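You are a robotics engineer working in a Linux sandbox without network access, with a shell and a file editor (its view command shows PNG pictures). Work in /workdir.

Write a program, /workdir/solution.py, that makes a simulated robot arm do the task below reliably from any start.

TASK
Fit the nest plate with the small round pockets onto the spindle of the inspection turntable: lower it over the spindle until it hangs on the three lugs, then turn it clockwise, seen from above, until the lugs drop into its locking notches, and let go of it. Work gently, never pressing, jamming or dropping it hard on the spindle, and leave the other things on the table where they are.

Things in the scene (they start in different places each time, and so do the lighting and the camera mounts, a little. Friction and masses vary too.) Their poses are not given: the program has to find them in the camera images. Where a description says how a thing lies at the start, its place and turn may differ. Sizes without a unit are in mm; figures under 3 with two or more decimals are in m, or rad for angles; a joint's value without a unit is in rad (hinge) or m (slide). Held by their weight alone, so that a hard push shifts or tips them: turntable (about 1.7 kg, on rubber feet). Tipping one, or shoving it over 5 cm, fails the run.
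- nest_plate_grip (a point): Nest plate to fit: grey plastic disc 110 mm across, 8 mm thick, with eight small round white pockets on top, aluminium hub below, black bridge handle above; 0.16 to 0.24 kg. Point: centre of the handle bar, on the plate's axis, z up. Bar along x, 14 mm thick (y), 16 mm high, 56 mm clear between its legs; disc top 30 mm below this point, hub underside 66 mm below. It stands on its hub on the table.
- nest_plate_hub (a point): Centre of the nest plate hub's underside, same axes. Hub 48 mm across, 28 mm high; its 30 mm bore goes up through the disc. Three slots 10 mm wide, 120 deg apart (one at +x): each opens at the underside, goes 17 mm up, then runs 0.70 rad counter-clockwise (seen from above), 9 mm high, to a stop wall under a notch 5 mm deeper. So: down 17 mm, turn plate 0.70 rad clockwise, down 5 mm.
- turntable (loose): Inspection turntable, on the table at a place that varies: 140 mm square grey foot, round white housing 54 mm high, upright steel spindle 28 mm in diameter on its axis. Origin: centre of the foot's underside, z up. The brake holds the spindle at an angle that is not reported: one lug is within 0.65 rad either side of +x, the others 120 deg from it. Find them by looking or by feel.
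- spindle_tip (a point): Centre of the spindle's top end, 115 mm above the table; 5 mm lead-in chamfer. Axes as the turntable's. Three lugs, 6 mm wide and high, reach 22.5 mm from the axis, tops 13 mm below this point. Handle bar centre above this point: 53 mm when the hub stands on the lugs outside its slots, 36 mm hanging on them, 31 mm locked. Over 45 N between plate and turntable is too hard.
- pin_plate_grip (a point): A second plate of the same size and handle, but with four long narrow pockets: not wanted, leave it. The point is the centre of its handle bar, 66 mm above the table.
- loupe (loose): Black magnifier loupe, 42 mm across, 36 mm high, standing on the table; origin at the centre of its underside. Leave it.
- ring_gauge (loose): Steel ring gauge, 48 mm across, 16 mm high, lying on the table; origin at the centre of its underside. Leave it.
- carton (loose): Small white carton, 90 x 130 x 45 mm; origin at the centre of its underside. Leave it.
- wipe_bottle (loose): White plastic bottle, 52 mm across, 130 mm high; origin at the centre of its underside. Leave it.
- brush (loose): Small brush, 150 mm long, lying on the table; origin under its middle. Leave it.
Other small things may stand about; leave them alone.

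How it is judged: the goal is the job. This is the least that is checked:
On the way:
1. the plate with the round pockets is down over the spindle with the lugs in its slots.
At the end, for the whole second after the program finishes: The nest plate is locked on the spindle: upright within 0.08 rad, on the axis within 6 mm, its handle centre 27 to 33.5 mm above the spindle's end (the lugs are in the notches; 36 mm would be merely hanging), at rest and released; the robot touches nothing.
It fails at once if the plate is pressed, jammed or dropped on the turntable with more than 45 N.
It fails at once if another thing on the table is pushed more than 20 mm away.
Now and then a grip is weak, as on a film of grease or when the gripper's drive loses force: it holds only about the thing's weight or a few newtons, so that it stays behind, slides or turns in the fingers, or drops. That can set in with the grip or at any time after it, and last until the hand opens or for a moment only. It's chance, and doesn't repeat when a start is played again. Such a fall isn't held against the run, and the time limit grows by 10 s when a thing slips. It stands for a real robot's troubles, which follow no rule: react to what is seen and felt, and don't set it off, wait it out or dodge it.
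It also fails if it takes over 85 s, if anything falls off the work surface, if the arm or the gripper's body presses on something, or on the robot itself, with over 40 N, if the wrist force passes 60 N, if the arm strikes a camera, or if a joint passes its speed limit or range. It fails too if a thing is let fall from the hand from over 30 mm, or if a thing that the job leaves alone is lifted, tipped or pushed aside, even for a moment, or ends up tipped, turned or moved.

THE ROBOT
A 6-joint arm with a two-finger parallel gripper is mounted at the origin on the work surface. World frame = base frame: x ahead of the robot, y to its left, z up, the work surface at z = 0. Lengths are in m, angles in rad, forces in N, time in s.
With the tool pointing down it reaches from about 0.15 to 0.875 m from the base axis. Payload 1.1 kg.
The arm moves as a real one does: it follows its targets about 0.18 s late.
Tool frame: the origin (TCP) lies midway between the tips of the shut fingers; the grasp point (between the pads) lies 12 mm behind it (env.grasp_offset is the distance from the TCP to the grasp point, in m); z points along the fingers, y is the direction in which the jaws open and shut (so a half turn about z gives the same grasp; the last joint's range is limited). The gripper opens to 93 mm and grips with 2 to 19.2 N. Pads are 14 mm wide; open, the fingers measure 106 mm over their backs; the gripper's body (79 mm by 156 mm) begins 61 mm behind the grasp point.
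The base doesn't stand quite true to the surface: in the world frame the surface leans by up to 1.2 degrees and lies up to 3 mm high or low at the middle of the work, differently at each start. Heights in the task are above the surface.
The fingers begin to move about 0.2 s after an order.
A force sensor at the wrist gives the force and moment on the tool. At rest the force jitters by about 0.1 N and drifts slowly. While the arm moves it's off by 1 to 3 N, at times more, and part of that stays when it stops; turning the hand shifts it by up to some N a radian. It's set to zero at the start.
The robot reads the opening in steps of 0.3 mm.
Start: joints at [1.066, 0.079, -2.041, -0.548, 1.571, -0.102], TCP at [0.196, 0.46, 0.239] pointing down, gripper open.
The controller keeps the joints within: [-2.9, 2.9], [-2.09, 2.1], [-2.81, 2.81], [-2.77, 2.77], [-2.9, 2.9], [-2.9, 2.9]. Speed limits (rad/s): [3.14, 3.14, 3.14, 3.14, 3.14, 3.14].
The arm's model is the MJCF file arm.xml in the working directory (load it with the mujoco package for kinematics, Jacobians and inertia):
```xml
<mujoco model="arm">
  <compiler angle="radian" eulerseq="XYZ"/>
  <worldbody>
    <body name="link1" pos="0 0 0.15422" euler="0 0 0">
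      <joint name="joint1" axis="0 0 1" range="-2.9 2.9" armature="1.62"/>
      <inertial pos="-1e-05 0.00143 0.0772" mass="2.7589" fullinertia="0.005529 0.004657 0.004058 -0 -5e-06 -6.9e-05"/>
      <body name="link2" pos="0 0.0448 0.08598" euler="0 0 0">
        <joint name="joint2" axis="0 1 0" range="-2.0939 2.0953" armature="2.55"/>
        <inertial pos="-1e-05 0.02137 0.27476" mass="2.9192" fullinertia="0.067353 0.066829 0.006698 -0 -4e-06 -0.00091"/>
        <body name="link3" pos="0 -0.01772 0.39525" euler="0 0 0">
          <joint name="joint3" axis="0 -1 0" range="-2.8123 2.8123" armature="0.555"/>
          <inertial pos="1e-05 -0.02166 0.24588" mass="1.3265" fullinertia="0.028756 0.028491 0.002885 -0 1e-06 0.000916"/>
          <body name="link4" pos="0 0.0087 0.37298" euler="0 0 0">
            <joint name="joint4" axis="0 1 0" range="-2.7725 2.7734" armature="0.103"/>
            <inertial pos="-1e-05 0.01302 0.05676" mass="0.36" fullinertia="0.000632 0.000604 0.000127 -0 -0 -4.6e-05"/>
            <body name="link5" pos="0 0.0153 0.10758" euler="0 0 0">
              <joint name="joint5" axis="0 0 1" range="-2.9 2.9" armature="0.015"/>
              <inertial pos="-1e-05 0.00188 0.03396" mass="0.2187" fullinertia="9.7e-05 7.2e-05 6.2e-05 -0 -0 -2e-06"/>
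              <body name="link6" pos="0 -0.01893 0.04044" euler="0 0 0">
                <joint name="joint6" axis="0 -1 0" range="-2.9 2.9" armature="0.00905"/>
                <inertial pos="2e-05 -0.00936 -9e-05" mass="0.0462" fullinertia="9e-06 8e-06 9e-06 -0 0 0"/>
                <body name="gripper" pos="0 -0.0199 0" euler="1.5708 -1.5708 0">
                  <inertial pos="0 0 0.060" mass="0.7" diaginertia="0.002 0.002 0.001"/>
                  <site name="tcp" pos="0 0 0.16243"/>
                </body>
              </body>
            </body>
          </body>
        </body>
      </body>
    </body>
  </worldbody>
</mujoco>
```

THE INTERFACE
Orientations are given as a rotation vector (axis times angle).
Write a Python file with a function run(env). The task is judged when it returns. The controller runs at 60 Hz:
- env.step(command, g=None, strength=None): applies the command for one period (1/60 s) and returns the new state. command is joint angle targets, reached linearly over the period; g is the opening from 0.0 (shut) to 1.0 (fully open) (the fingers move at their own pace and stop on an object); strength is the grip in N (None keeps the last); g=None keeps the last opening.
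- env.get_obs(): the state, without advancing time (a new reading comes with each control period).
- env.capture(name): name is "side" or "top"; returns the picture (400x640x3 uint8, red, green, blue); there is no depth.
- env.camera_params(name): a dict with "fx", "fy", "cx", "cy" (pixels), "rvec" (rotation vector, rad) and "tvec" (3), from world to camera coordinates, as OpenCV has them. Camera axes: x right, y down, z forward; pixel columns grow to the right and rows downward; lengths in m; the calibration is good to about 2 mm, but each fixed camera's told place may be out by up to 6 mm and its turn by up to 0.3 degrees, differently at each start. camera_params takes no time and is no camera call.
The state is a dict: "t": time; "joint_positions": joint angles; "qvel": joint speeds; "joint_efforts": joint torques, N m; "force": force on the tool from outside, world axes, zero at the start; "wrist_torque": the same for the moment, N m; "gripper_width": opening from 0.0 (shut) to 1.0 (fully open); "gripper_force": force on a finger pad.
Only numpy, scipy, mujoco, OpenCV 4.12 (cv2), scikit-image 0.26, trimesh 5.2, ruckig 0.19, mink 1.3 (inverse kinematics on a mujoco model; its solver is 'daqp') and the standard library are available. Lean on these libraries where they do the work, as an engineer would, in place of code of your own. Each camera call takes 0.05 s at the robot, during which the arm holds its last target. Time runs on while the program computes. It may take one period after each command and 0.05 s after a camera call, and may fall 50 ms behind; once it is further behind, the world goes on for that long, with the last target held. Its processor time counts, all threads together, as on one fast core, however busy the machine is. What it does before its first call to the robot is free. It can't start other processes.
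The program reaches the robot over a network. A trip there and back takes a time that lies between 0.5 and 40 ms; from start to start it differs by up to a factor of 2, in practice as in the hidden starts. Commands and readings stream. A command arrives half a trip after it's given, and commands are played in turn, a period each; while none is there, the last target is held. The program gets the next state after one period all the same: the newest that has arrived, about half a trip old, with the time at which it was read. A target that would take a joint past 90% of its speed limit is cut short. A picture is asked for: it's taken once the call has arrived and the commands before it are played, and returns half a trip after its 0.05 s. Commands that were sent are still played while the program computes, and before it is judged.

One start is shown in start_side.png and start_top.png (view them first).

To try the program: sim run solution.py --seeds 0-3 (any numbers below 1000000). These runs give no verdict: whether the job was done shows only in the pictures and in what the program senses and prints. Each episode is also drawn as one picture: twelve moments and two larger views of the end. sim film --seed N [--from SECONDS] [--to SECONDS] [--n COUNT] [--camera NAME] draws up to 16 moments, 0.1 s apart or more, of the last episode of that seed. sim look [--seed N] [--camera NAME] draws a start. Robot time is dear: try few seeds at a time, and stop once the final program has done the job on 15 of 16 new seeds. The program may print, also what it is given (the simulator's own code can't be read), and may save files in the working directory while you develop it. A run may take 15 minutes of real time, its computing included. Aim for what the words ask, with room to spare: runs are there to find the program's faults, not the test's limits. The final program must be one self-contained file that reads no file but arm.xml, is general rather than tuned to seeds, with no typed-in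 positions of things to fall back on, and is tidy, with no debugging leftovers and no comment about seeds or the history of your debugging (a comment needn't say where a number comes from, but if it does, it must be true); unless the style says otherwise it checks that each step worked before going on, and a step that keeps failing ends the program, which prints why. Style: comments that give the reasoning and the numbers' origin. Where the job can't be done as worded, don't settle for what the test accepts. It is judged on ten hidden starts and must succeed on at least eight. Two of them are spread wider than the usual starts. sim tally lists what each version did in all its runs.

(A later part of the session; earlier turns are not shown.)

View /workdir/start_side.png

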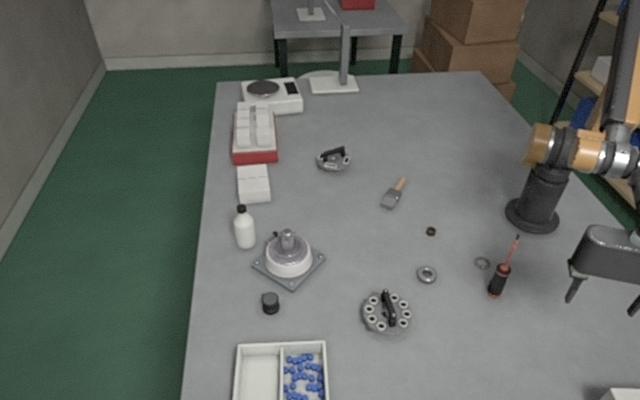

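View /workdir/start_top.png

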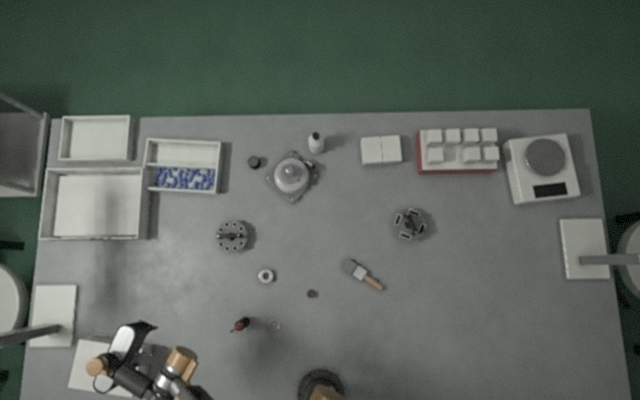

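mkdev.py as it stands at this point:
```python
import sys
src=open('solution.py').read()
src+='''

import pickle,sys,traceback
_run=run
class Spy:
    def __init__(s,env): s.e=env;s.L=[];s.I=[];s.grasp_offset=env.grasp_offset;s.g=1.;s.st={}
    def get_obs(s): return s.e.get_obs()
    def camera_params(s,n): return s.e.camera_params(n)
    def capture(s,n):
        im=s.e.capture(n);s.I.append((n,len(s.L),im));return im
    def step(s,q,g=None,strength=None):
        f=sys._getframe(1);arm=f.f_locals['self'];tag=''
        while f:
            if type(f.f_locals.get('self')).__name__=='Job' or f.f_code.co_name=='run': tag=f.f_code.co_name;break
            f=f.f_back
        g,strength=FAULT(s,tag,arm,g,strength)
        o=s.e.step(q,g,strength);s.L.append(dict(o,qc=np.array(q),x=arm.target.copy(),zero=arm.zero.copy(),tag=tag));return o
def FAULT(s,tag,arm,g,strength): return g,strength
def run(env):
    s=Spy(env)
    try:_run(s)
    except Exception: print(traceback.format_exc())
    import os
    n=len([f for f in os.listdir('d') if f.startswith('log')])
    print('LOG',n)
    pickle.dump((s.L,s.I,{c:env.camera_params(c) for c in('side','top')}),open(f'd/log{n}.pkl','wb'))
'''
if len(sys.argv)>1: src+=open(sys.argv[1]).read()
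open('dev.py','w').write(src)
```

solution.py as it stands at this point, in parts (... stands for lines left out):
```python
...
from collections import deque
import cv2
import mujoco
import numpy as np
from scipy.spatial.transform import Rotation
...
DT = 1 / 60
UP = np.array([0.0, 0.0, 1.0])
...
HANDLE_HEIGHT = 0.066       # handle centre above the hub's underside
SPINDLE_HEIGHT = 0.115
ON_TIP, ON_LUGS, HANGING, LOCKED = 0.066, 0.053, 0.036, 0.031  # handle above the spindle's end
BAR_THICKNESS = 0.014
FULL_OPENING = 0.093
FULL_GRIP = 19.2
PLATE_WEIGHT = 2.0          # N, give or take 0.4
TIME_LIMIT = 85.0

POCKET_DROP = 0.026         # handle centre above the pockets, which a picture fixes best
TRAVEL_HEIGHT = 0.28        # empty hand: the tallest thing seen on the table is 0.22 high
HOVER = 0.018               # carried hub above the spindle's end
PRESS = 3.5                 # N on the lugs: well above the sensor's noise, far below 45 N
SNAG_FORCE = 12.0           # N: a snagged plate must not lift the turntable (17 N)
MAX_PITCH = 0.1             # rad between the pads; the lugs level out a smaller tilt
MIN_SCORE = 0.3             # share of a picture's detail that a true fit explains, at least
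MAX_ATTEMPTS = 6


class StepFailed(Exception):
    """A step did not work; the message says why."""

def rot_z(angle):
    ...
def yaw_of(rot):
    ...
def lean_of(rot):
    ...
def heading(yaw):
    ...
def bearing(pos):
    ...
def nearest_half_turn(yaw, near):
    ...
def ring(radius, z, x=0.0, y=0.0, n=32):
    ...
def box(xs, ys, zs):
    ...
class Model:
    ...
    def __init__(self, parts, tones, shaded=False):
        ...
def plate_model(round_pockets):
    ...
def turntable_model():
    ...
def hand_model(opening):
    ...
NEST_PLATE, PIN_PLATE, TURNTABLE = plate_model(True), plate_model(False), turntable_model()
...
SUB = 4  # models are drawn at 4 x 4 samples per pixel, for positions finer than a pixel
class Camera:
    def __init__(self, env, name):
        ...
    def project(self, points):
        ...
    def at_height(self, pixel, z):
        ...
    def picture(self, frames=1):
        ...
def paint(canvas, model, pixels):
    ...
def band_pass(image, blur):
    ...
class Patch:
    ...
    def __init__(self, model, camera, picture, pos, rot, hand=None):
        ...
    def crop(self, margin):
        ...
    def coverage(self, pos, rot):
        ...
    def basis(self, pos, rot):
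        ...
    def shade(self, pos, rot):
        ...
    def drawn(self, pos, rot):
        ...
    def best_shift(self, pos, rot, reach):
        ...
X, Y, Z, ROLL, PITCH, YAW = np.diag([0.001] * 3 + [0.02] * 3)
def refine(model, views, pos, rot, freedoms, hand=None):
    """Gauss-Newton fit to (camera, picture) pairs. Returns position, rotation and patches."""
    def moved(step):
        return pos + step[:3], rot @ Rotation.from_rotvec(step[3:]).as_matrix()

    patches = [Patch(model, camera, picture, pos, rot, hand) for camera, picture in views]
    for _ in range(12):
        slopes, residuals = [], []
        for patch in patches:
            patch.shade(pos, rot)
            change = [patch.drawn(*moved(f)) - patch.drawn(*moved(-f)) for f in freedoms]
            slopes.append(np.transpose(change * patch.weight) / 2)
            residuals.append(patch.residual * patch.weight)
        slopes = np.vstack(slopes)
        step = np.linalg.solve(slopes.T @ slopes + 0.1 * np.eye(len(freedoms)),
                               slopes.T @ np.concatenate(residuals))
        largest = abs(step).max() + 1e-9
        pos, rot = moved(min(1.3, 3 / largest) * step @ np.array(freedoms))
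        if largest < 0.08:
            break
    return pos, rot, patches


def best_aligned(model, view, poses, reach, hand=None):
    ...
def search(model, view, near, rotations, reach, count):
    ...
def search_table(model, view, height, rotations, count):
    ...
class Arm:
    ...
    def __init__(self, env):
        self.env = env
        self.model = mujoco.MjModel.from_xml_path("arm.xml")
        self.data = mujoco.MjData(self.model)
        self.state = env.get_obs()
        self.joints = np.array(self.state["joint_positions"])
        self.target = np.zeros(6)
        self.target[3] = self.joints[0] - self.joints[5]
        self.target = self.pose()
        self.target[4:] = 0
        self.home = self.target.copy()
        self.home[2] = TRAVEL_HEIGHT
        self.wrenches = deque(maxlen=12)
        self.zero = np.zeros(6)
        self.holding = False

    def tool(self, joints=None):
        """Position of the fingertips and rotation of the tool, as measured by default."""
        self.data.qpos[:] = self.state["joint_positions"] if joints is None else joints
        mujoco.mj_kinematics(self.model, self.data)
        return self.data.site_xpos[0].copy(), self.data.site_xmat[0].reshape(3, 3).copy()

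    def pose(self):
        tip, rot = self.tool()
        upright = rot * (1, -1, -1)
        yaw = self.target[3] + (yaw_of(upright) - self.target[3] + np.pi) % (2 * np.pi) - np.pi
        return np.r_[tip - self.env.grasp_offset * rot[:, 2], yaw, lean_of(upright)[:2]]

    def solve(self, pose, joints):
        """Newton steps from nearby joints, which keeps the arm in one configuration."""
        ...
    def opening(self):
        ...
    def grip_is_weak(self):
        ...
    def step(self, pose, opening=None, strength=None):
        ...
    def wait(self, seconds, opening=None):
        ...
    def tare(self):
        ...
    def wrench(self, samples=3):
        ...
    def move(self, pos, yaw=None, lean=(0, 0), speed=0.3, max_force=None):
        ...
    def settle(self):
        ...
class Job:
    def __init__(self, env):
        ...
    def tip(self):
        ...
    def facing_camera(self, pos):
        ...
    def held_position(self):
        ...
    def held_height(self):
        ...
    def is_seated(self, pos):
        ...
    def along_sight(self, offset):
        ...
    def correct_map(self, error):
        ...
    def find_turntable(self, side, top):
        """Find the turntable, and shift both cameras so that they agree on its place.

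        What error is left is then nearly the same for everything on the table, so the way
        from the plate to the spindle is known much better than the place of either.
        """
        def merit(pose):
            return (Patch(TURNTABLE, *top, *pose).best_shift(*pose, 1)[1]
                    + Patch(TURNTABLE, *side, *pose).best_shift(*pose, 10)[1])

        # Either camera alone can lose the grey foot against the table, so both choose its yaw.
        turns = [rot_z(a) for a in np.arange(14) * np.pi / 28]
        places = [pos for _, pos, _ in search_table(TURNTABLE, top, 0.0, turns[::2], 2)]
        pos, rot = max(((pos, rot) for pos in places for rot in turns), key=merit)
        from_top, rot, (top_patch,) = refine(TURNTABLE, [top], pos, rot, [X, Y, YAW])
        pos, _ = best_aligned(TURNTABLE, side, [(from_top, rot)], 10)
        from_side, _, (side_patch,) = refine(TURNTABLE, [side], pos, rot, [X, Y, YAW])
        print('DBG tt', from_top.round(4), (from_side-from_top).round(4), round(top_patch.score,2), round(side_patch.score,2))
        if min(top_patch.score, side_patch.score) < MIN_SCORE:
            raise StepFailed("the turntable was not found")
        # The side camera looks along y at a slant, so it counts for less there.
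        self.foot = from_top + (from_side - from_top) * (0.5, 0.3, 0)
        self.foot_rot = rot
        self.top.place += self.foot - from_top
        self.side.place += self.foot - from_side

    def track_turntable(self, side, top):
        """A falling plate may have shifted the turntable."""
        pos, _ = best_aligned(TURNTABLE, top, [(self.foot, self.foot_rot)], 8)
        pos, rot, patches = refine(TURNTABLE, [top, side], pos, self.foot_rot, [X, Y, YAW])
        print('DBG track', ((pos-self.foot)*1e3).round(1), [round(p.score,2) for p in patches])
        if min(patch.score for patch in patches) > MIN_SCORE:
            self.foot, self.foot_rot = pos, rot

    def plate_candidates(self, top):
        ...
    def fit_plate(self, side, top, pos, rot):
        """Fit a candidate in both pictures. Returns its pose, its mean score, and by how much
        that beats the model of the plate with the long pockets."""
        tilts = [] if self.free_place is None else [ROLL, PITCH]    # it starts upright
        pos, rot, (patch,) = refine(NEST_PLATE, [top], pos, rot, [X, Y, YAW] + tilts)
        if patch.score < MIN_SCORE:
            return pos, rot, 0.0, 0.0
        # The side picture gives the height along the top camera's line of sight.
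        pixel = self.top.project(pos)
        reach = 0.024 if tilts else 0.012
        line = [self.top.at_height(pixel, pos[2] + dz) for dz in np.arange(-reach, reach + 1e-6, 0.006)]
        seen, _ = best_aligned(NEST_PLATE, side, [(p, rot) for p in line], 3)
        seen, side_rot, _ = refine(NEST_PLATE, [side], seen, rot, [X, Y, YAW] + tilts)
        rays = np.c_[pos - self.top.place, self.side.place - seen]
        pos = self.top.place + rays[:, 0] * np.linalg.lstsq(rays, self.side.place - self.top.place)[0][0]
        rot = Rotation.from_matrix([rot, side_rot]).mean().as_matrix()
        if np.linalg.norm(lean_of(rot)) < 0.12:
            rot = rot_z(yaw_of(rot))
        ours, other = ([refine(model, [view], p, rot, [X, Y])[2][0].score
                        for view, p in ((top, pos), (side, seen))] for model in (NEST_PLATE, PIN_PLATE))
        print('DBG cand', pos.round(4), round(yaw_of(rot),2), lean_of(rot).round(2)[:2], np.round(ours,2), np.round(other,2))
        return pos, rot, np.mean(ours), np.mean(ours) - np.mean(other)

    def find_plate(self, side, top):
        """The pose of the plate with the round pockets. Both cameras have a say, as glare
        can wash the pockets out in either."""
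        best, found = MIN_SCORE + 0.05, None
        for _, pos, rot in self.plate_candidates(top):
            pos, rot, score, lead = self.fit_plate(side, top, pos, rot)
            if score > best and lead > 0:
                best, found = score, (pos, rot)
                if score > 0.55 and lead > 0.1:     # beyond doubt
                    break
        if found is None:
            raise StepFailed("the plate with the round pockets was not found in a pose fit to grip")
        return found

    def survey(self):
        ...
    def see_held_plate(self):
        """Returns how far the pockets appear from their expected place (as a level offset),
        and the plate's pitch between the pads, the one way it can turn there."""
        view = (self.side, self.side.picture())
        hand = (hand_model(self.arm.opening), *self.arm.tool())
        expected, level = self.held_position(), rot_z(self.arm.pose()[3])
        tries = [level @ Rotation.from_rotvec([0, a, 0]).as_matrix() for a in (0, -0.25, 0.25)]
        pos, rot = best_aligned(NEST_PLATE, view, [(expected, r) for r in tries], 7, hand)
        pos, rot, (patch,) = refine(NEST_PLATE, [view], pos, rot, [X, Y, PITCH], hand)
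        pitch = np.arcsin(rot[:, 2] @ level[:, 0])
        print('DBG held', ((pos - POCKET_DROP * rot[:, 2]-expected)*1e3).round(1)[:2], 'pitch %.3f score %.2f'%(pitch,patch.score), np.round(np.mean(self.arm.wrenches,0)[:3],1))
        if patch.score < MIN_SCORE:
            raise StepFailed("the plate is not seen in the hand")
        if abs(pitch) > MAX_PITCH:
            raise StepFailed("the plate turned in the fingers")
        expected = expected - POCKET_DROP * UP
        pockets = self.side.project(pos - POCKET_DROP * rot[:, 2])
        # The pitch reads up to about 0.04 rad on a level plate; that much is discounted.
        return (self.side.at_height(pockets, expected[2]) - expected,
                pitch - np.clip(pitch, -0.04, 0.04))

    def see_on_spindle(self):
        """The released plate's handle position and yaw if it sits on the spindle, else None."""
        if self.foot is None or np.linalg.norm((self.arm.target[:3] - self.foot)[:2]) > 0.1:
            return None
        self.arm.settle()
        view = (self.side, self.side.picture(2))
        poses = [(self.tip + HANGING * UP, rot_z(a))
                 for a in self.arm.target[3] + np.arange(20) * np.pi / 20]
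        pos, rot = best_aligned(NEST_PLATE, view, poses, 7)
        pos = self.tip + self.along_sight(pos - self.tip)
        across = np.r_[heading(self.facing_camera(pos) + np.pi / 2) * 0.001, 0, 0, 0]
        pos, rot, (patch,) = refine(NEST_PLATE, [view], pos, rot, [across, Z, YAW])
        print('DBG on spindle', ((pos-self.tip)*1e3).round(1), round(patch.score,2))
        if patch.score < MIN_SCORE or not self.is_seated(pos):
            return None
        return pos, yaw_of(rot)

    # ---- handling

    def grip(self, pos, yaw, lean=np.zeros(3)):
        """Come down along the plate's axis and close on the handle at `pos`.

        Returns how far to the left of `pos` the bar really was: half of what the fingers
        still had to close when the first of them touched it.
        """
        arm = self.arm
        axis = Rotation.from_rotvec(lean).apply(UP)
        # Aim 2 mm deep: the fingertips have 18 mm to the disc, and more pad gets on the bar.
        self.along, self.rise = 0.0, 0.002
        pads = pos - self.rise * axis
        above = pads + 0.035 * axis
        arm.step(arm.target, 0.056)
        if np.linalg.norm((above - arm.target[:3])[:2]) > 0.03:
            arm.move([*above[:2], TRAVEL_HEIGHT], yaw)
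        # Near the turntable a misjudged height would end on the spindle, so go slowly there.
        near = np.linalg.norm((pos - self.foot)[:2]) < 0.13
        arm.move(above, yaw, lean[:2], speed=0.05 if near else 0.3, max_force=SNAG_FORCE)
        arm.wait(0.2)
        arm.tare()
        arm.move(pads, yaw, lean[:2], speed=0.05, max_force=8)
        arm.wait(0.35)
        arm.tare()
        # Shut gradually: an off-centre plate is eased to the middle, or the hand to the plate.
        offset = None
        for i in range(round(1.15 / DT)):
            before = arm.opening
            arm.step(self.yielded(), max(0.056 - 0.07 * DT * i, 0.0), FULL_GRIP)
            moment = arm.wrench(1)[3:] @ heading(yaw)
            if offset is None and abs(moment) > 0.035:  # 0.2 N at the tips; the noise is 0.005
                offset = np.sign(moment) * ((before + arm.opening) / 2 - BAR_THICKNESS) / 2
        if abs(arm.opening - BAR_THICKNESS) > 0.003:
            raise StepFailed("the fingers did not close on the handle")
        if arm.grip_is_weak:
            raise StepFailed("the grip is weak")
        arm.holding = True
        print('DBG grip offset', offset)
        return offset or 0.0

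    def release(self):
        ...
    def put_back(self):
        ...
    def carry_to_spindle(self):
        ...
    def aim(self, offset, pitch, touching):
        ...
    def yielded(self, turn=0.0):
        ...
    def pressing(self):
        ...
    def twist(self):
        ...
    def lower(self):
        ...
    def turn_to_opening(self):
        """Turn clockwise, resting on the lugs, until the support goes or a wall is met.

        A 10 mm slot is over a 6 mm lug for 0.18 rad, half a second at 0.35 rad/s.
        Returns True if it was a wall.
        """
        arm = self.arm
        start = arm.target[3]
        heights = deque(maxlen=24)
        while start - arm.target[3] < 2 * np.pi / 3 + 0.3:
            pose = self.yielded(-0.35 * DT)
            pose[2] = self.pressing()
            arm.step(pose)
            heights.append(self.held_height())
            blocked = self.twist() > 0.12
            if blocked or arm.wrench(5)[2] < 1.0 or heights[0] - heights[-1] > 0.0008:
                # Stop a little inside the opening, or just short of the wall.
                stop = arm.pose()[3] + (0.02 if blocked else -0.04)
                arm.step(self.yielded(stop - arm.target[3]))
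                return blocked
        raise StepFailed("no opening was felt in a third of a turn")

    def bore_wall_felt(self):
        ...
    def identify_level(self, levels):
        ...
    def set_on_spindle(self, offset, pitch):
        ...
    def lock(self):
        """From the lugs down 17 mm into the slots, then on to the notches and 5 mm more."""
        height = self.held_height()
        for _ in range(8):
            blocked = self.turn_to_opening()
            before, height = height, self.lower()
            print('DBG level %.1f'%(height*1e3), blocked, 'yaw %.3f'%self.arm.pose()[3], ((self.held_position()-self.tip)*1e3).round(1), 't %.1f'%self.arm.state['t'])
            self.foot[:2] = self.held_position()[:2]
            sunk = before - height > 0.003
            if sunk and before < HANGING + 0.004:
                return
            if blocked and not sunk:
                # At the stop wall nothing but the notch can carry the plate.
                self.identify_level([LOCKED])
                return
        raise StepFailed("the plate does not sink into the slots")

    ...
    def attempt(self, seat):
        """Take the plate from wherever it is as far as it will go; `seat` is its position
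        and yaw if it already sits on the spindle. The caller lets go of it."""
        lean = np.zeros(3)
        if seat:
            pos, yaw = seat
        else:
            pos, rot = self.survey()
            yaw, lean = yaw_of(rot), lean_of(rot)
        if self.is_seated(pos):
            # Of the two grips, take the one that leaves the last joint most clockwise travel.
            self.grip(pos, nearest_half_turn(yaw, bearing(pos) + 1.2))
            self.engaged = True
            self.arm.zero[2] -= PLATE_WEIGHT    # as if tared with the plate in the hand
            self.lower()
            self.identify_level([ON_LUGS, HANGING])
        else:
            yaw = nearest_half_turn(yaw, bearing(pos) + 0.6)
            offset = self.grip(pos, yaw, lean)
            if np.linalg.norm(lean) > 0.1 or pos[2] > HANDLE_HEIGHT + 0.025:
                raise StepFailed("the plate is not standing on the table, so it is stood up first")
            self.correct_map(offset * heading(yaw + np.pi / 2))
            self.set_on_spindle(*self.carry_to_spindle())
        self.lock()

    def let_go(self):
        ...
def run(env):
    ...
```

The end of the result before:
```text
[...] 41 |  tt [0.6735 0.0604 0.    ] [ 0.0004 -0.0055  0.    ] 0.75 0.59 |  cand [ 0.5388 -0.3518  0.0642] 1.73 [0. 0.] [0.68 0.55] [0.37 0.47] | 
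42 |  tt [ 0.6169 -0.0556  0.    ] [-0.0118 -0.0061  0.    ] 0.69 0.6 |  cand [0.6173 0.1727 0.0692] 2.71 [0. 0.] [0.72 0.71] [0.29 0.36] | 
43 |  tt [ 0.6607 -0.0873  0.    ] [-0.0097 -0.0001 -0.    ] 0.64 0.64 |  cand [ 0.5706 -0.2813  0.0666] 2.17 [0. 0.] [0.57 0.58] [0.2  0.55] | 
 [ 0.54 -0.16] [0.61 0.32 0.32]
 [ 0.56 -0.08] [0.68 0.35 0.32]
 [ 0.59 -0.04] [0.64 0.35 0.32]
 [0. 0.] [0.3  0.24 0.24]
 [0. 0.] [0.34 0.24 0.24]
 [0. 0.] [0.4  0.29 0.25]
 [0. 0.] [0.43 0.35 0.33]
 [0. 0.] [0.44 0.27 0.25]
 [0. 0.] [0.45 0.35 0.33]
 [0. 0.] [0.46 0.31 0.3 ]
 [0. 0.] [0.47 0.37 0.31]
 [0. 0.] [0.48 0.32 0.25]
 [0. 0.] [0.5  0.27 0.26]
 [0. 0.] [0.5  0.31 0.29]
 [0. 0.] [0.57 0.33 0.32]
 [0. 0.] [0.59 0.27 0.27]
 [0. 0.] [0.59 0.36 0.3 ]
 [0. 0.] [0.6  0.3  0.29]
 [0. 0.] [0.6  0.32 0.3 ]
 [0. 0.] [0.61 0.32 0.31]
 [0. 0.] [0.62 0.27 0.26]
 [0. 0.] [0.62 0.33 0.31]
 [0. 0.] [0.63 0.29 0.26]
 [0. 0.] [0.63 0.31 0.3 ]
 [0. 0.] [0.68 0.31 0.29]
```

```bash
cd /workdir; python - <<'E'
s=open('solution.py').read()
def rep(a,b):
    global s
    assert s.count(a)==1,a;s=s.replace(a,b)
rep("MIN_SCORE = 0.3             # share of a picture's detail that a true fit explains, at least","MIN_SCORE = 0.35            # share of a picture's detail explained; true fits give 0.4 to 0.9")
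rep("best, found = MIN_SCORE + 0.05, None","best, found = MIN_SCORE, None")
rep('''        if patch.score < MIN_SCORE:
            raise StepFailed("the plate is not seen''','''        if patch.score < 0.7 * MIN_SCORE:   # less is asked, as the hand shades it
            raise StepFailed("the plate is not seen''')
open('solution.py','w').write(s)
E
. ./ft.sh
mis(){ cat > d/f.py <<E

_cm=Job.correct_map
def cm(self,e):
    if not hasattr(self,'hit'): self.hit=1;e=e+np.array([0,$1,0])
    _cm(self,e)
Job.correct_map=cm
E
python mkdev.py d/f.py; echo "=== mis $@"; sim run dev.py --seeds $2 | grep -v 'DBG tt\|drawn'; }; declare -f mis >> ft.sh
mis 0.010 12; mis -0.009 13; ft weak lower 0.3 14; ft drop carry_to_spindle 1.7 16;  ft drop carry_to_spindle 2.6 17
```

```text
=== mis 0.010 12
seed 12: ran (31.31 s, 0.48 s of it while the program computed)
  peaks (forces smoothed over 0.04 s; joint_speed as a share of its limit): {'wrist_N': 3.94, 'joint_speed': 0.7}
  printed:
    DBG cand [0.545  0.3929 0.0611] 1.19 [0. 0.] [0.69 0.78] [0.24 0.15]
    DBG grip offset 0.002845046713917527
    DBG held [-2.7  8.1] pitch 0.009 score 0.63 [-0.2 -0.  -1.4]
    DBG held [2.3 8.3] pitch -0.001 score 0.61 [-0.1  0.2 -1.3]
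    DBG along -3.9
    DBG aim [-2.   0.2 -6.3]
    DBG first 59.8 [ 0.4 -0.1 59.8] rise -4.3
    DBG held [0.9 7.8] pitch 0.006 score 0.65 [0.5 0.5 2.2]
    DBG aim [0.9 7.8 0. ]
    DBG first 52.5 [ 0.3 -0.6 52.5] rise 1.9
    DBG wall after 2.4 dz -1.4
    DBG held [0.3 0.4] pitch 0.016 score 0.45 [-0.3  0.5  2.3]
    DBG identify seen 36.1 felt 36.1
    DBG level 31.0 False yaw 1.589 [ 0.1 -0.3 30.9] t 28.3
    DBG on spindle [-0.5  0.  30.3] 0.45
    Locked and released: the handle is seen 30.3 mm above the spindle's end.
    LOG 19
1 run
=== mis -0.009 13
seed 13: ran (32.31 s, 0.55 s of it while the program computed)
  peaks (forces smoothed over 0.04 s; joint_speed as a share of its limit): {'wrist_N': 4.51, 'joint_speed': 0.7}
  printed:
    DBG cand [0.4738 0.4156 0.0695] 1.35 [0. 0.] [0.8  0.84] [0.69 0.2 ]
    DBG grip offset -0.0005153028350515466
    DBG held [ 0.7 -9.5] pitch 0.015 score 0.78 [ 0.3  0.3 -1.5]
    DBG held [  3.6 -11.1] pitch 0.007 score 0.77 [ 0.2 -0.1 -1.5]
    DBG along -2.4
    DBG aim [ 3.3 -0.4 10.5]
    DBG first 76.7 [ 0.5 -0.3 76.7] rise 12.5
    DBG held [ -1.6 -11.1] pitch 0.009 score 0.79 [ 0.4 -0.5  2.8]
    DBG aim [ -1.6 -11.1   0. ]
    DBG first 53.1 [ 2.7 -1.3 53.1] rise 1.9
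    DBG wall after 3.2 dz 0.1
    DBG held [-0.2  0.1] pitch 0.011 score 0.81 [ 0.4 -1.   1.7]
    DBG identify seen 55.2 felt 53.1
    DBG level 36.0 False yaw 0.412 [ 0.6 -0.4 36. ] t 26.3
    DBG level 31.1 False yaw -0.246 [-0.  -0.  31.1] t 29.3
    DBG on spindle [ 1.  -0.1 29.7] 0.63
    Locked and released: the handle is seen 29.7 mm above the spindle's end.
    LOG 20
1 run
=== weak lower 0.3 14
seed 14: ran (29.53 s, 0.57 s of it while the program computed)
  peaks (forces smoothed over 0.04 s; joint_speed as a share of its limit): {'wrist_N': 3.4, 'joint_speed': 0.7}
  printed:
    DBG cand [0.5426 0.2706 0.0641] 1.22 [0. 0.] [0.67 0.76] [0.32 0.19]
    DBG grip offset -0.0017177512886597931
    DBG held [0.2 0.4] pitch 0.017 score 0.62 [ 0.   0.1 -2.2]
    DBG held [ 5.3 -0.6] pitch -0.001 score 0.68 [ 0.   0.3 -2.2]
    DBG along -4.1
    DBG aim [ 1.8 -0.2  0.7]
    FAULT at 10.0 [ 0.609  0.078  0.187  2.147  0.    -0.   ]
    DBG first 54.2 [ 0.4 -0.1 54.2] rise 2.7
    DBG on spindle [ 0.1 -0.  52.9] 0.63
    Trying again at 14.2 s: the grip went weak.
    DBG grip offset 8.592139175257665e-05
    DBG held [ 0.1 -0.1] pitch 0.010 score 0.69 [-0.5 -0.1  0.9]
    DBG identify seen 52.9 felt 52.9
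    DBG level 36.1 False yaw 1.099 [ 0.2  0.  36.1] t 23.4
    DBG level 31.1 False yaw 0.400 [-0.3  0.2 31.1] t 26.5
    DBG on spindle [-0.1  0.  31.9] 0.6
    Locked and released: the handle is seen 31.9 mm above the spindle's end.
    LOG 21
1 run
=== drop carry_to_spindle 1.7 16
seed 16: ran (24.76 s, 0.53 s of it while the program computed)
  peaks (forces smoothed over 0.04 s; joint_speed as a share of its limit): {'wrist_N': 4.95, 'joint_speed': 0.71}
  printed:
    DBG cand [0.3849 0.3736 0.0628] 2.56 [0. 0.] [0.76 0.71] [0.27 0.34]
    DBG grip offset -0.003371117912371136
    FAULT at 7.1 [ 0.473  0.126  0.196  0.894 -0.001  0.002]
    DBG held [13.2 -2.2] pitch -0.337 score 0.14 [-0.5 -0.2  0.1]
    While putting the plate back: the plate slipped out of the fingers
    DBG on spindle [-1.4  0.5 53. ] 0.64
    Trying again at 9.3 s: the plate is not seen in the hand.
    DBG grip offset 0.005174790592783506
    DBG held [ 1.4 -5.7] pitch 0.024 score 0.45 [-1.3  3.1  2.9]
    DBG identify seen 56.8 felt 53.1
    DBG level 36.0 False yaw -0.213 [-0.4  1.4 36. ] t 18.5
    DBG level 31.0 False yaw -0.953 [-0.5  0.3 31. ] t 21.7
    DBG on spindle [ 0.6 -0.2 27.7] 0.48
    Locked and released: the handle is seen 27.7 mm above the spindle's end.
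    LOG 22
1 run
=== drop carry_to_spindle 2.6 17
seed 17: ran (26.19 s, 0.42 s of it while the program computed)
  peaks (forces smoothed over 0.04 s; joint_speed as a share of its limit): {'wrist_N': 4.83, 'joint_speed': 0.7}
  printed:
    DBG cand [ 0.4043 -0.3892  0.0576] 0.76 [0. 0.] [0.72 0.62] [0.22 0.62]
    DBG grip offset -0.0039723421391752575
    DBG held [-1.2 -3.9] pitch 0.001 score 0.60 [ 0.2  0.2 -1.8]
    FAULT at 9.4 [ 0.472 -0.001  0.197  0.583  0.     0.   ]
    DBG on spindle [ 0.4 -0.1 56.1] 0.68
    Trying again at 11.6 s: the plate slipped out of the fingers.
    DBG grip offset -0.0011165270618556716
    DBG held [-0.6  0.6] pitch 0.013 score 0.58 [ 0.4 -0.2  0.6]
    DBG identify seen 56.0 felt 56.2
    DBG level 36.0 False yaw 0.106 [ 0.3 -0.5 36. ] t 20.1
    DBG level 31.2 False yaw -0.593 [ 0.3 -0.8 31.2] t 23.2
    DBG on spindle [-0.2  0.1 29.8] 0.57
    Locked and released: the handle is seen 29.8 mm above the spindle's end.
    LOG 23
1 run
```

```bash
cd /workdir; cp solution.py d/dbg.py; grep -v "print('DBG" d/dbg.py > solution.py; python - <<'E'
s=open('solution.py').read()
def rep(a,b):
    global s
    assert s.count(a)==1,a;s=s.replace(a,b)
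rep('''            sunk = before - height > 0.003
''','''            print(f"Turned and lowered: the handle is felt {height * 1e3:.1f} mm above the spindle's end.")
            sunk = before - height > 0.003
''')
rep("def grip(self, pos, yaw, lean=np.zeros(3)):","def grip(self, pos, yaw, lean):")
rep("self.grip(pos, nearest_half_turn(yaw, bearing(pos) + 1.2))","self.grip(pos, nearest_half_turn(yaw, bearing(pos) + 1.2), np.zeros(3))")
rep('''        lean = np.zeros(3)
        if seat:
            pos, yaw = seat
        else:
            pos, rot = self.survey()
            yaw, lean = yaw_of(rot), lean_of(rot)
''','''        pos, rot = seat or self.survey()
        yaw, lean = yaw_of(rot), lean_of(rot)
''')
rep('''`seat` is its position
        and yaw if it already''','''`seat` is its pose if
        it already''')
rep("        return pos, yaw_of(rot)\n","        return pos, rot\n")
rep("The released plate's handle position and yaw if","The released plate's pose if")
rep("            yaw = nearest_half_turn(yaw, bearing(pos) + 0.6)\n","            # Here, take the grip that leaves little to turn on the way to the spindle.\n            yaw = nearest_half_turn(yaw, bearing(pos) + 0.6)\n")
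rep("            blocked = self.twist() > 0.12\n","            blocked = self.twist() > 0.12   # sliding on the lugs takes about 0.02 N m\n")
rep("        self.target[3] = self.joints[0] - self.joints[5]\n","        self.target[3] = self.joints[0] - self.joints[5]    # the yaw of a tool pointing down\n")
rep("    def pose(self):\n",'    def pose(self):\n        """The measured pose, its yaw taken on the same turn as the target\'s."""\n')
rep("# N: a snagged plate must not lift the turntable (17 N)","# N: ends a move; a snagged plate must not lift the 17 N turntable")
open('solution.py','w').write(s)
E
sed -n '1,/^class Arm/p' solution.py | cat -s | head -330; awk 'length>110' solution.py; grep -n "DBG\|seed" solution.py; wc -l solution.py; md5sum solution.py; sim run solution.py --seeds 100-107 | grep -v drawn
```

```text
"""Fit the nest plate with the round pockets onto the turntable's bayonet spindle.

1. Find plate and turntable by fitting drawn models of them to both camera pictures.
2. Grip the handle. The cameras can be 10 mm out, more than the 6 mm that the spindle's
   chamfer and the bore's play will catch, so their error is measured: across the bar by
   which finger touches first, along it by turning the plate before the side camera.
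3. Lower the plate onto the lugs and find the slots, then the notches, by feel: rest
   lightly, turn clockwise until the support goes away, lower again.
4. Let go and confirm the locked height in a picture.

When a step fails, the plate is released where it is supported, looked for again and
gripped anew. Lengths are in m, except in the drawn models, which are in mm.
"""
from collections import deque

import cv2
import mujoco
import numpy as np
from scipy.spatial.transform import Rotation

cv2.setNumThreads(1)

DT = 1 / 60
UP = np.array([0.0, 0.0, 1.0])

# From the task's description.
HANDLE_HEIGHT = 0.066       # handle centre above the hub's underside
SPINDLE_HEIGHT = 0.115
ON_TIP, ON_LUGS, HANGING, LOCKED = 0.066, 0.053, 0.036, 0.031  # handle above the spindle's end
BAR_THICKNESS = 0.014
FULL_OPENING = 0.093
FULL_GRIP = 19.2
PLATE_WEIGHT = 2.0          # N, give or take 0.4
TIME_LIMIT = 85.0

POCKET_DROP = 0.026         # handle centre above the pockets, which a picture fixes best
TRAVEL_HEIGHT = 0.28        # empty hand: the tallest thing seen on the table is 0.22 high
HOVER = 0.018               # carried hub above the spindle's end
PRESS = 3.5                 # N on the lugs: well above the sensor's noise, far below 45 N
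SNAG_FORCE = 12.0           # N: ends a move; a snagged plate must not lift the 17 N turntable
MAX_PITCH = 0.1             # rad between the pads; the lugs level out a smaller tilt
MIN_SCORE = 0.35            # share of a picture's detail explained; true fits give 0.4 to 0.9
MAX_ATTEMPTS = 6

class StepFailed(Exception):
    """A step did not work; the message says why."""

def rot_z(angle):
    return Rotation.from_rotvec(UP * angle).as_matrix()

def yaw_of(rot):
    """Heading of the x axis once the lean has been taken out of `rot`."""
    return np.arctan2(rot[1, 0] - rot[0, 1], rot[0, 0] + rot[1, 1])

def lean_of(rot):
    """The horizontal rotation vector that turns the vertical into the z axis of `rot`."""
    axis = np.cross(UP, rot[:, 2])
    sine = np.linalg.norm(axis)
    return axis * np.arctan2(sine, rot[2, 2]) / max(sine, 1e-9)

def heading(yaw):
    return np.array([np.cos(yaw), np.sin(yaw), 0.0])

def bearing(pos):
    return np.arctan2(pos[1], pos[0])

def nearest_half_turn(yaw, near):
    """Handle and jaws look the same after half a turn: pick the twin closest to `near`."""
    return yaw + np.pi * np.round((near - yaw) / np.pi)

# ---------------------------------------------------------------- drawn models

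def ring(radius, z, x=0.0, y=0.0, n=32):
    a = np.arange(n) * 2 * np.pi / n
    return np.c_[x + radius * np.cos(a), y + radius * np.sin(a), np.full(n, z)]

def box(xs, ys, zs):
    return np.array([(x, y, z) for x in xs for y in ys for z in zs], float)

class Model:
    """Convex parts (points in mm, surface number), listed in painting order, bottom first.

    `tones` are rough grey levels of the surfaces (0 is the table), used only for the first
    search. With `shaded`, a surface's brightness may vary across it, as on curved metal.
    """

    def __init__(self, parts, tones, shaded=False):
        self.points = np.vstack([points for points, _ in parts]) * 1e-3
        ends = np.cumsum([len(points) for points, _ in parts])
        self.parts = [(slice(end - len(points), end), surface)
                      for end, (points, surface) in zip(ends, parts)]
        self.tones = np.array(tones, np.float32)
        self.shaded = shaded

(DISC_EDGE, DISC_TOP, BORE, POCKET_WALL, POCKET_RIM, POCKET_INSIDE, POCKET_HOLE,
 HANDLE_SIDE, HANDLE_TOP, SCREW, FINGER, BODY) = range(1, 13)

def plate_model(round_pockets):
    """Origin at the handle's centre. Sizes the task leaves out were measured in pictures."""
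    parts = [(np.vstack([ring(55, -38), ring(55, -30)]), DISC_EDGE),
             (ring(55, -30), DISC_TOP), (ring(15, -30), BORE)]
    if round_pockets:
        for a in np.radians([36, 72, 108, 144, 216, 252, 288, 324]):
            place = (42 * np.cos(a), 42 * np.sin(a), 16)
            parts += [(np.vstack([ring(9.1, -30, *place), ring(9.1, -25.5, *place)]), POCKET_WALL),
                      (ring(9.1, -25.5, *place), POCKET_RIM), (ring(6, -25.5, *place), POCKET_INSIDE),
                      (ring(5.2, -26.6, *place), POCKET_HOLE)]
    else:
        for a in np.radians([45, 135, 225, 315]):
            parts += [(box((32, 48), (-20, 20), (-30, -26)) @ rot_z(a).T, POCKET_WALL),
                      (box((32, 48), (-20, 20), (-26,)) @ rot_z(a).T, POCKET_RIM),
                      (box((36, 44), (-16, 16), (-27,)) @ rot_z(a).T, POCKET_HOLE)]
    parts += [(box((28 * s, 37.5 * s), (-6.3, 6.3), (-30, 0)), HANDLE_SIDE) for s in (1, -1)]
    parts += [(np.vstack([box((-37, 37), (-6, 6), (-5.5, 5.5)), box((-37, 37), (-4.5, 4.5), (-8, 8))]),
               HANDLE_SIDE), (box((-37, 37), (-4.5, 4.5), (8,)), HANDLE_TOP)]
    parts += [(ring(3, 8.6, 33 * s, 0, 8), SCREW) for s in (1, -1)]
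    return Model(parts, [120, 100, 110, 85, 140, 170, 100, 30, 65, 80, 110])

def turntable_model():
    """Foot, screws, housing, steel ring, collar and spindle, measured the same way."""
    parts = [(box((-70, 70), (-70, 70), (1.5, 13.5)), 1), (box((-70, 70), (-70, 70), (13.5,)), 2)]
    parts += [(ring(4.5, 18.5, x, y, 12), 3) for x in (-58, 58) for y in (-58, 58)]
    parts += [(np.vstack([ring(58.4, 13.5), ring(56, 47.7)]), 4), (ring(56, 47.7), 5),
              (ring(50.4, 54), 6), (ring(34.5, 63), 7),
              (np.vstack([ring(14, 63), ring(14, 110)]), 8),
              (np.vstack([ring(14, 110), ring(9, 115)]), 9)]
    return Model(parts, [120, 85, 115, 140, 140, 160, 160, 155, 140, 160], shaded=True)

def hand_model(opening):
    """Fingers and body in the tool frame; drawn over a plate that they partly hide."""
    gap = opening * 500
    parts = [(np.vstack([box((-6, 6), (s * gap, s * (gap + 5)), (0,)),
                         box((-10, 10), (s * gap, s * (gap + 12)), (-70,))]), FINGER)
             for s in (1, -1)]
    return Model(parts + [(box((-26, 26), (-75, 75), (-73, -130)), BODY)], [])

NEST_PLATE, PIN_PLATE, TURNTABLE = plate_model(True), plate_model(False), turntable_model()

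# ---------------------------------------------------------------- vision

SUB = 4  # models are drawn at 4 x 4 samples per pixel, for positions finer than a pixel

class Camera:
    def __init__(self, env, name):
        self.env, self.name = env, name
        k = env.camera_params(name)
        self.rot = Rotation.from_rotvec(k["rvec"]).as_matrix()
        self.place = -self.rot.T @ k["tvec"]
        self.focal, self.centre = np.array([k["fx"], k["fy"]]), np.array([k["cx"], k["cy"]])

    def project(self, points):
        p = (points - self.place) @ self.rot.T
        return p[..., :2] / p[..., 2:] * self.focal + self.centre

    def at_height(self, pixel, z):
        ray = self.rot.T @ np.r_[(pixel - self.centre) / self.focal, 1]
        return self.place + ray * (z - self.place[2]) / ray[2]

    def picture(self, frames=1):
        return np.mean([self.env.capture(self.name) for _ in range(frames)], (0, 3), np.float32)

def paint(canvas, model, pixels):
    """Paint the surface numbers of `model`, whose points fall on `pixels`."""
    fixed = np.round(((pixels + 0.5) * SUB - 0.5) * 16).astype(np.int32)
    for part, surface in model.parts:
        cv2.fillConvexPoly(canvas, cv2.convexHull(fixed[part]), surface, cv2.LINE_8, 4)

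def band_pass(image, blur):
    """Keep edges and small marks; drop the slow changes that the lighting makes."""
    return cv2.GaussianBlur(image, (0, 0), blur) - cv2.GaussianBlur(image, (0, 0), 3.0)

class Patch:
    """The part of a picture around a model, and how well the drawn model explains it.

    Each surface's brightness is solved for, so no particular lighting is assumed.
    """

    def __init__(self, model, camera, picture, pos, rot, hand=None):
        self.model, self.camera, self.hand = model, camera, hand
        pixels = camera.project(model.points @ rot.T + pos)
        self.corner = np.floor(pixels.min(0)).astype(int) - 7
        self.w, self.h = (np.ceil(pixels.max(0)).astype(int) + 7 - self.corner).tolist()
        self.picture = picture
        self.seen = self.crop(0)
        self.surfaces = len(model.tones) + (2 if hand else 0)
        v, u = np.mgrid[-1:1:self.h * 1j, -1:1:self.w * 1j].astype(np.float32)
        self.ramps = np.stack([np.ones_like(u), u, v][:3 if model.shaded else 1], -1)
        cells = np.arange(self.h * self.w).reshape(self.h, self.w)
        self.bins = cells.repeat(SUB, 0).repeat(SUB, 1) * self.surfaces

    def crop(self, margin):
        size = (self.w + 2 * margin, self.h + 2 * margin)
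        middle = self.corner + (np.array([self.w, self.h]) - 1) / 2
        return band_pass(cv2.getRectSubPix(self.picture, size, tuple(middle)), 0.4)

    def coverage(self, pos, rot):
        """The share of each pixel that each surface takes."""
        canvas = np.zeros(self.bins.shape, np.uint8)
        for model, p, r in [(self.model, pos, rot)] + ([self.hand] if self.hand else []):
            paint(canvas, model, self.camera.project(model.points @ r.T + p) - self.corner)
        counts = np.bincount((self.bins + canvas).ravel(), minlength=self.h * self.w * self.surfaces)
        return counts.reshape(self.h, self.w, -1).astype(np.float32) / SUB ** 2

    def basis(self, pos, rot):
        cover = self.coverage(pos, rot)
        inside = cover[..., 1:len(self.model.tones)].sum(2) > 0.5
        self.mask = cv2.dilate(inside.astype(np.uint8), np.ones((3, 3))) > 0
        if self.hand:   # the fingers are drawn only roughly: keep their strong edges out
            hidden = cover[..., len(self.model.tones):].sum(2) > 0.3
            self.mask &= cv2.dilate(hidden.astype(np.uint8), np.ones((3, 3))) == 0
        layers = (cover[..., None] * self.ramps[:, :, None]).reshape(self.h, self.w, -1)
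        return band_pass(layers, 0.8)[self.mask].astype(float)

    def shade(self, pos, rot):
        """Solve for the brightnesses, giving little weight to shadows' edges and glints."""
        basis = self.basis(pos, rot)
        seen = self.seen[self.mask]
        weight = np.ones(len(seen))
        for _ in range(3):
            weighted = basis.T * weight
            tones = np.linalg.solve(weighted @ basis + 1e-3 * np.eye(basis.shape[1]), weighted @ seen)
            self.residual = seen - basis @ tones
            spread = np.median(abs(self.residual)) + 1e-6
            weight = 1 / (1 + (self.residual / (3 * spread)) ** 2)
        self.weight = np.sqrt(weight) / (1.5 * spread)
        self.tones = tones.reshape(self.surfaces, -1)
        self.score = 1 - np.sum(self.residual ** 2) / (np.sum(seen ** 2) + 1e-6)

    def drawn(self, pos, rot):
        image = (self.coverage(pos, rot) * (self.ramps @ self.tones.T)).sum(2)
        return band_pass(image, 0.8)[self.mask]

    def best_shift(self, pos, rot, reach):
        """The whole-pixel shift that explains most of the picture, and its merit."""
        basis = self.basis(pos, rot)
        windows = np.lib.stride_tricks.sliding_window_view(self.crop(reach), (self.h, self.w))
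        seen = windows[:, :, self.mask].reshape(-1, len(basis))
        along = seen @ basis
        tones = np.linalg.solve(basis.T @ basis + 1e-3 * np.eye(basis.shape[1]), along.T).T
        share = (along * tones).sum(1) / ((seen ** 2).sum(1) + 1e-6)
        if self.model is NEST_PLATE:
            # White rims round dark holes settle it, where glare has not washed them out.
            share += 0.5 * (tones[:, POCKET_RIM] - tones[:, POCKET_HOLE]) / self.picture.mean()
        row, column = divmod(share.argmax(), 2 * reach + 1)
        return np.array([column, row]) - reach, share.max()

# Ways a pose may vary in a fit: rows of (world shift, turn about the thing's own axes).
X, Y, Z, ROLL, PITCH, YAW = np.diag([0.001] * 3 + [0.02] * 3)

def refine(model, views, pos, rot, freedoms, hand=None):
    """Gauss-Newton fit to (camera, picture) pairs. Returns position, rotation and patches."""
    def moved(step):
        return pos + step[:3], rot @ Rotation.from_rotvec(step[3:]).as_matrix()

    patches = [Patch(model, camera, picture, pos, rot, hand) for camera, picture in views]
    for _ in range(12):
        slopes, residuals = [], []
        for patch in patches:
            patch.shade(pos, rot)
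            change = [patch.drawn(*moved(f)) - patch.drawn(*moved(-f)) for f in freedoms]
            slopes.append(np.transpose(change * patch.weight) / 2)
            residuals.append(patch.residual * patch.weight)
        slopes = np.vstack(slopes)
        step = np.linalg.solve(slopes.T @ slopes + 0.1 * np.eye(len(freedoms)),
                               slopes.T @ np.concatenate(residuals))
        largest = abs(step).max() + 1e-9
        pos, rot = moved(min(1.3, 3 / largest) * step @ np.array(freedoms))
        if largest < 0.08:
            break
    return pos, rot, patches

def best_aligned(model, view, poses, reach, hand=None):
    """The best of `poses`, each of which may move level by up to `reach` pixels to match."""
    camera = view[0]
    matches = [(*Patch(model, *view, pos, rot, hand).best_shift(pos, rot, reach), pos, rot)
               for pos, rot in poses]
    shift, _, pos, rot = max(matches, key=lambda match: match[1])
    return camera.at_height(camera.project(pos) + shift, pos[2]), rot

def search(model, view, near, rotations, reach, count):
    """The `count` best poses within `reach` (x, y) of `near`, by template matching.

    The picture is first redrawn as a map of the level plane through the model's middle.
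    """
    camera, picture = view
    cell = 0.0025
    level = near[2] + np.median(model.points[:, 2])
    half = int(np.linalg.norm(model.points[:, :2], axis=1).max() / cell) + 1
    nx, ny = (np.array(reach) / cell).astype(int)
    gy, gx = np.mgrid[-ny - half:ny + half + 1, -nx - half:nx + half + 1] * cell
    pixels = camera.project(np.stack([gx + near[0], gy + near[1], np.full_like(gx, level)], -1))
    plan = band_pass(cv2.remap(picture, pixels.astype(np.float32), None, cv2.INTER_CUBIC), 0.6)
    scores = []
    for rot in rotations:
        rays = model.points @ rot.T + near - camera.place
        flat = camera.place[:2] + rays[:, :2] * (level - camera.place[2]) / rays[:, 2:]
        canvas = np.zeros(((2 * half + 17) * SUB,) * 2, np.uint8)
        paint(canvas, model, (flat - near[:2]) / cell + half + 8)
        template = cv2.resize(model.tones[canvas], None, fx=1 / SUB, fy=1 / SUB,
                              interpolation=cv2.INTER_AREA)
        scores.append(cv2.matchTemplate(plan, band_pass(template, 1.0)[8:-8, 8:-8],
                                        cv2.TM_CCOEFF_NORMED))
    scores = np.array(scores)
    best = scores.max(0)
    found = []
    for _ in range(count):
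        _, score, _, (x, y) = cv2.minMaxLoc(best)
        found.append((score, near + np.array([x - nx, y - ny, 0]) * cell,
                      rotations[scores[:, y, x].argmax()]))
        cv2.circle(best, (x, y), half, -1, -1)
    return found

def search_table(model, view, height, rotations, count):
    """Search the arm's reach in three strips, as parallax differs from one to the next."""
    found = []
    for y in (-0.4, 0.0, 0.4):
        found += search(model, view, np.array([0.525, y, height]), rotations, (0.35, 0.21), count)
    return sorted(found, key=lambda candidate: -candidate[0])[:count]

# ---------------------------------------------------------------- the arm

class Arm:
951 solution.py
a60b183a14f8d418394266a394fa7a71  solution.py
seed 100: ran (25.87 s, 0.46 s of it while the program computed)
  peaks (forces smoothed over 0.04 s; joint_speed as a share of its limit): {'wrist_N': 3.67, 'joint_speed': 0.7}
  printed:
    Turned and lowered: the handle is felt 36.2 mm above the spindle's end.
    Turned and lowered: the handle is felt 35.6 mm above the spindle's end.
    Turned and lowered: the handle is felt 31.1 mm above the spindle's end.
    Locked and released: the handle is seen 29.7 mm above the spindle's end.
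seed 101: ran (25.49 s, 0.37 s of it while the program computed)
  peaks (forces smoothed over 0.04 s; joint_speed as a share of its limit): {'wrist_N': 5.28, 'joint_speed': 0.7}
  printed:
    Turned and lowered: the handle is felt 35.9 mm above the spindle's end.
    Turned and lowered: the handle is felt 31.1 mm above the spindle's end.
    Locked and released: the handle is seen 30.1 mm above the spindle's end.
seed 102: ran (28.27 s, 0.47 s of it while the program computed)
  peaks (forces smoothed over 0.04 s; joint_speed as a share of its limit): {'wrist_N': 4.35, 'joint_speed': 0.7}
  printed:
    Turned and lowered: the handle is felt 36.0 mm above the spindle's end.
    Turned and lowered: the handle is felt 30.9 mm above the spindle's end.
    Locked and released: the handle is seen 32.0 mm above the spindle's end.
seed 103: ran (26.32 s, 0.44 s of it while the program computed)
  peaks (forces smoothed over 0.04 s; joint_speed as a share of its limit): {'wrist_N': 5.16, 'joint_speed': 0.7}
  printed:
    Turned and lowered: the handle is felt 36.0 mm above the spindle's end.
    Turned and lowered: the handle is felt 36.0 mm above the spindle's end.
    Turned and lowered: the handle is felt 31.1 mm above the spindle's end.
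    Locked and released: the handle is seen 30.4 mm above the spindle's end.
seed 104: ran (26.62 s, 0.52 s of it while the program computed)
  peaks (forces smoothed over 0.04 s; joint_speed as a share of its limit): {'wrist_N': 4.72, 'joint_speed': 0.7}
  printed:
    Turned and lowered: the handle is felt 36.0 mm above the spindle's end.
    Turned and lowered: the handle is felt 31.0 mm above the spindle's end.
    Locked and released: the handle is seen 30.9 mm above the spindle's end.
seed 105: ran (29.53 s, 0.56 s of it while the program computed)
  peaks (forces smoothed over 0.04 s; joint_speed as a share of its limit): {'wrist_N': 4.48, 'joint_speed': 0.7}
  printed:
    Turned and lowered: the handle is felt 36.1 mm above the spindle's end.
    Turned and lowered: the handle is felt 31.0 mm above the spindle's end.
    Locked and released: the handle is seen 30.6 mm above the spindle's end.
seed 106: ran (25.04 s, 0.43 s of it while the program computed)
  peaks (forces smoothed over 0.04 s; joint_speed as a share of its limit): {'wrist_N': 4.47, 'joint_speed': 0.7}
  printed:
    Turned and lowered: the handle is felt 35.8 mm above the spindle's end.
    Turned and lowered: the handle is felt 30.7 mm above the spindle's end.
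    Locked and released: the handle is seen 30.3 mm above the spindle's end.
seed 107: ran (22.95 s, 0.7 s of it while the program computed)
  peaks (forces smoothed over 0.04 s; joint_speed as a share of its limit): {'wrist_N': 4.38, 'joint_speed': 0.7}
  printed:
    Turned and lowered: the handle is felt 31.0 mm above the spindle's end.
    Locked and released: the handle is seen 31.4 mm above the spindle's end.
8 run
```

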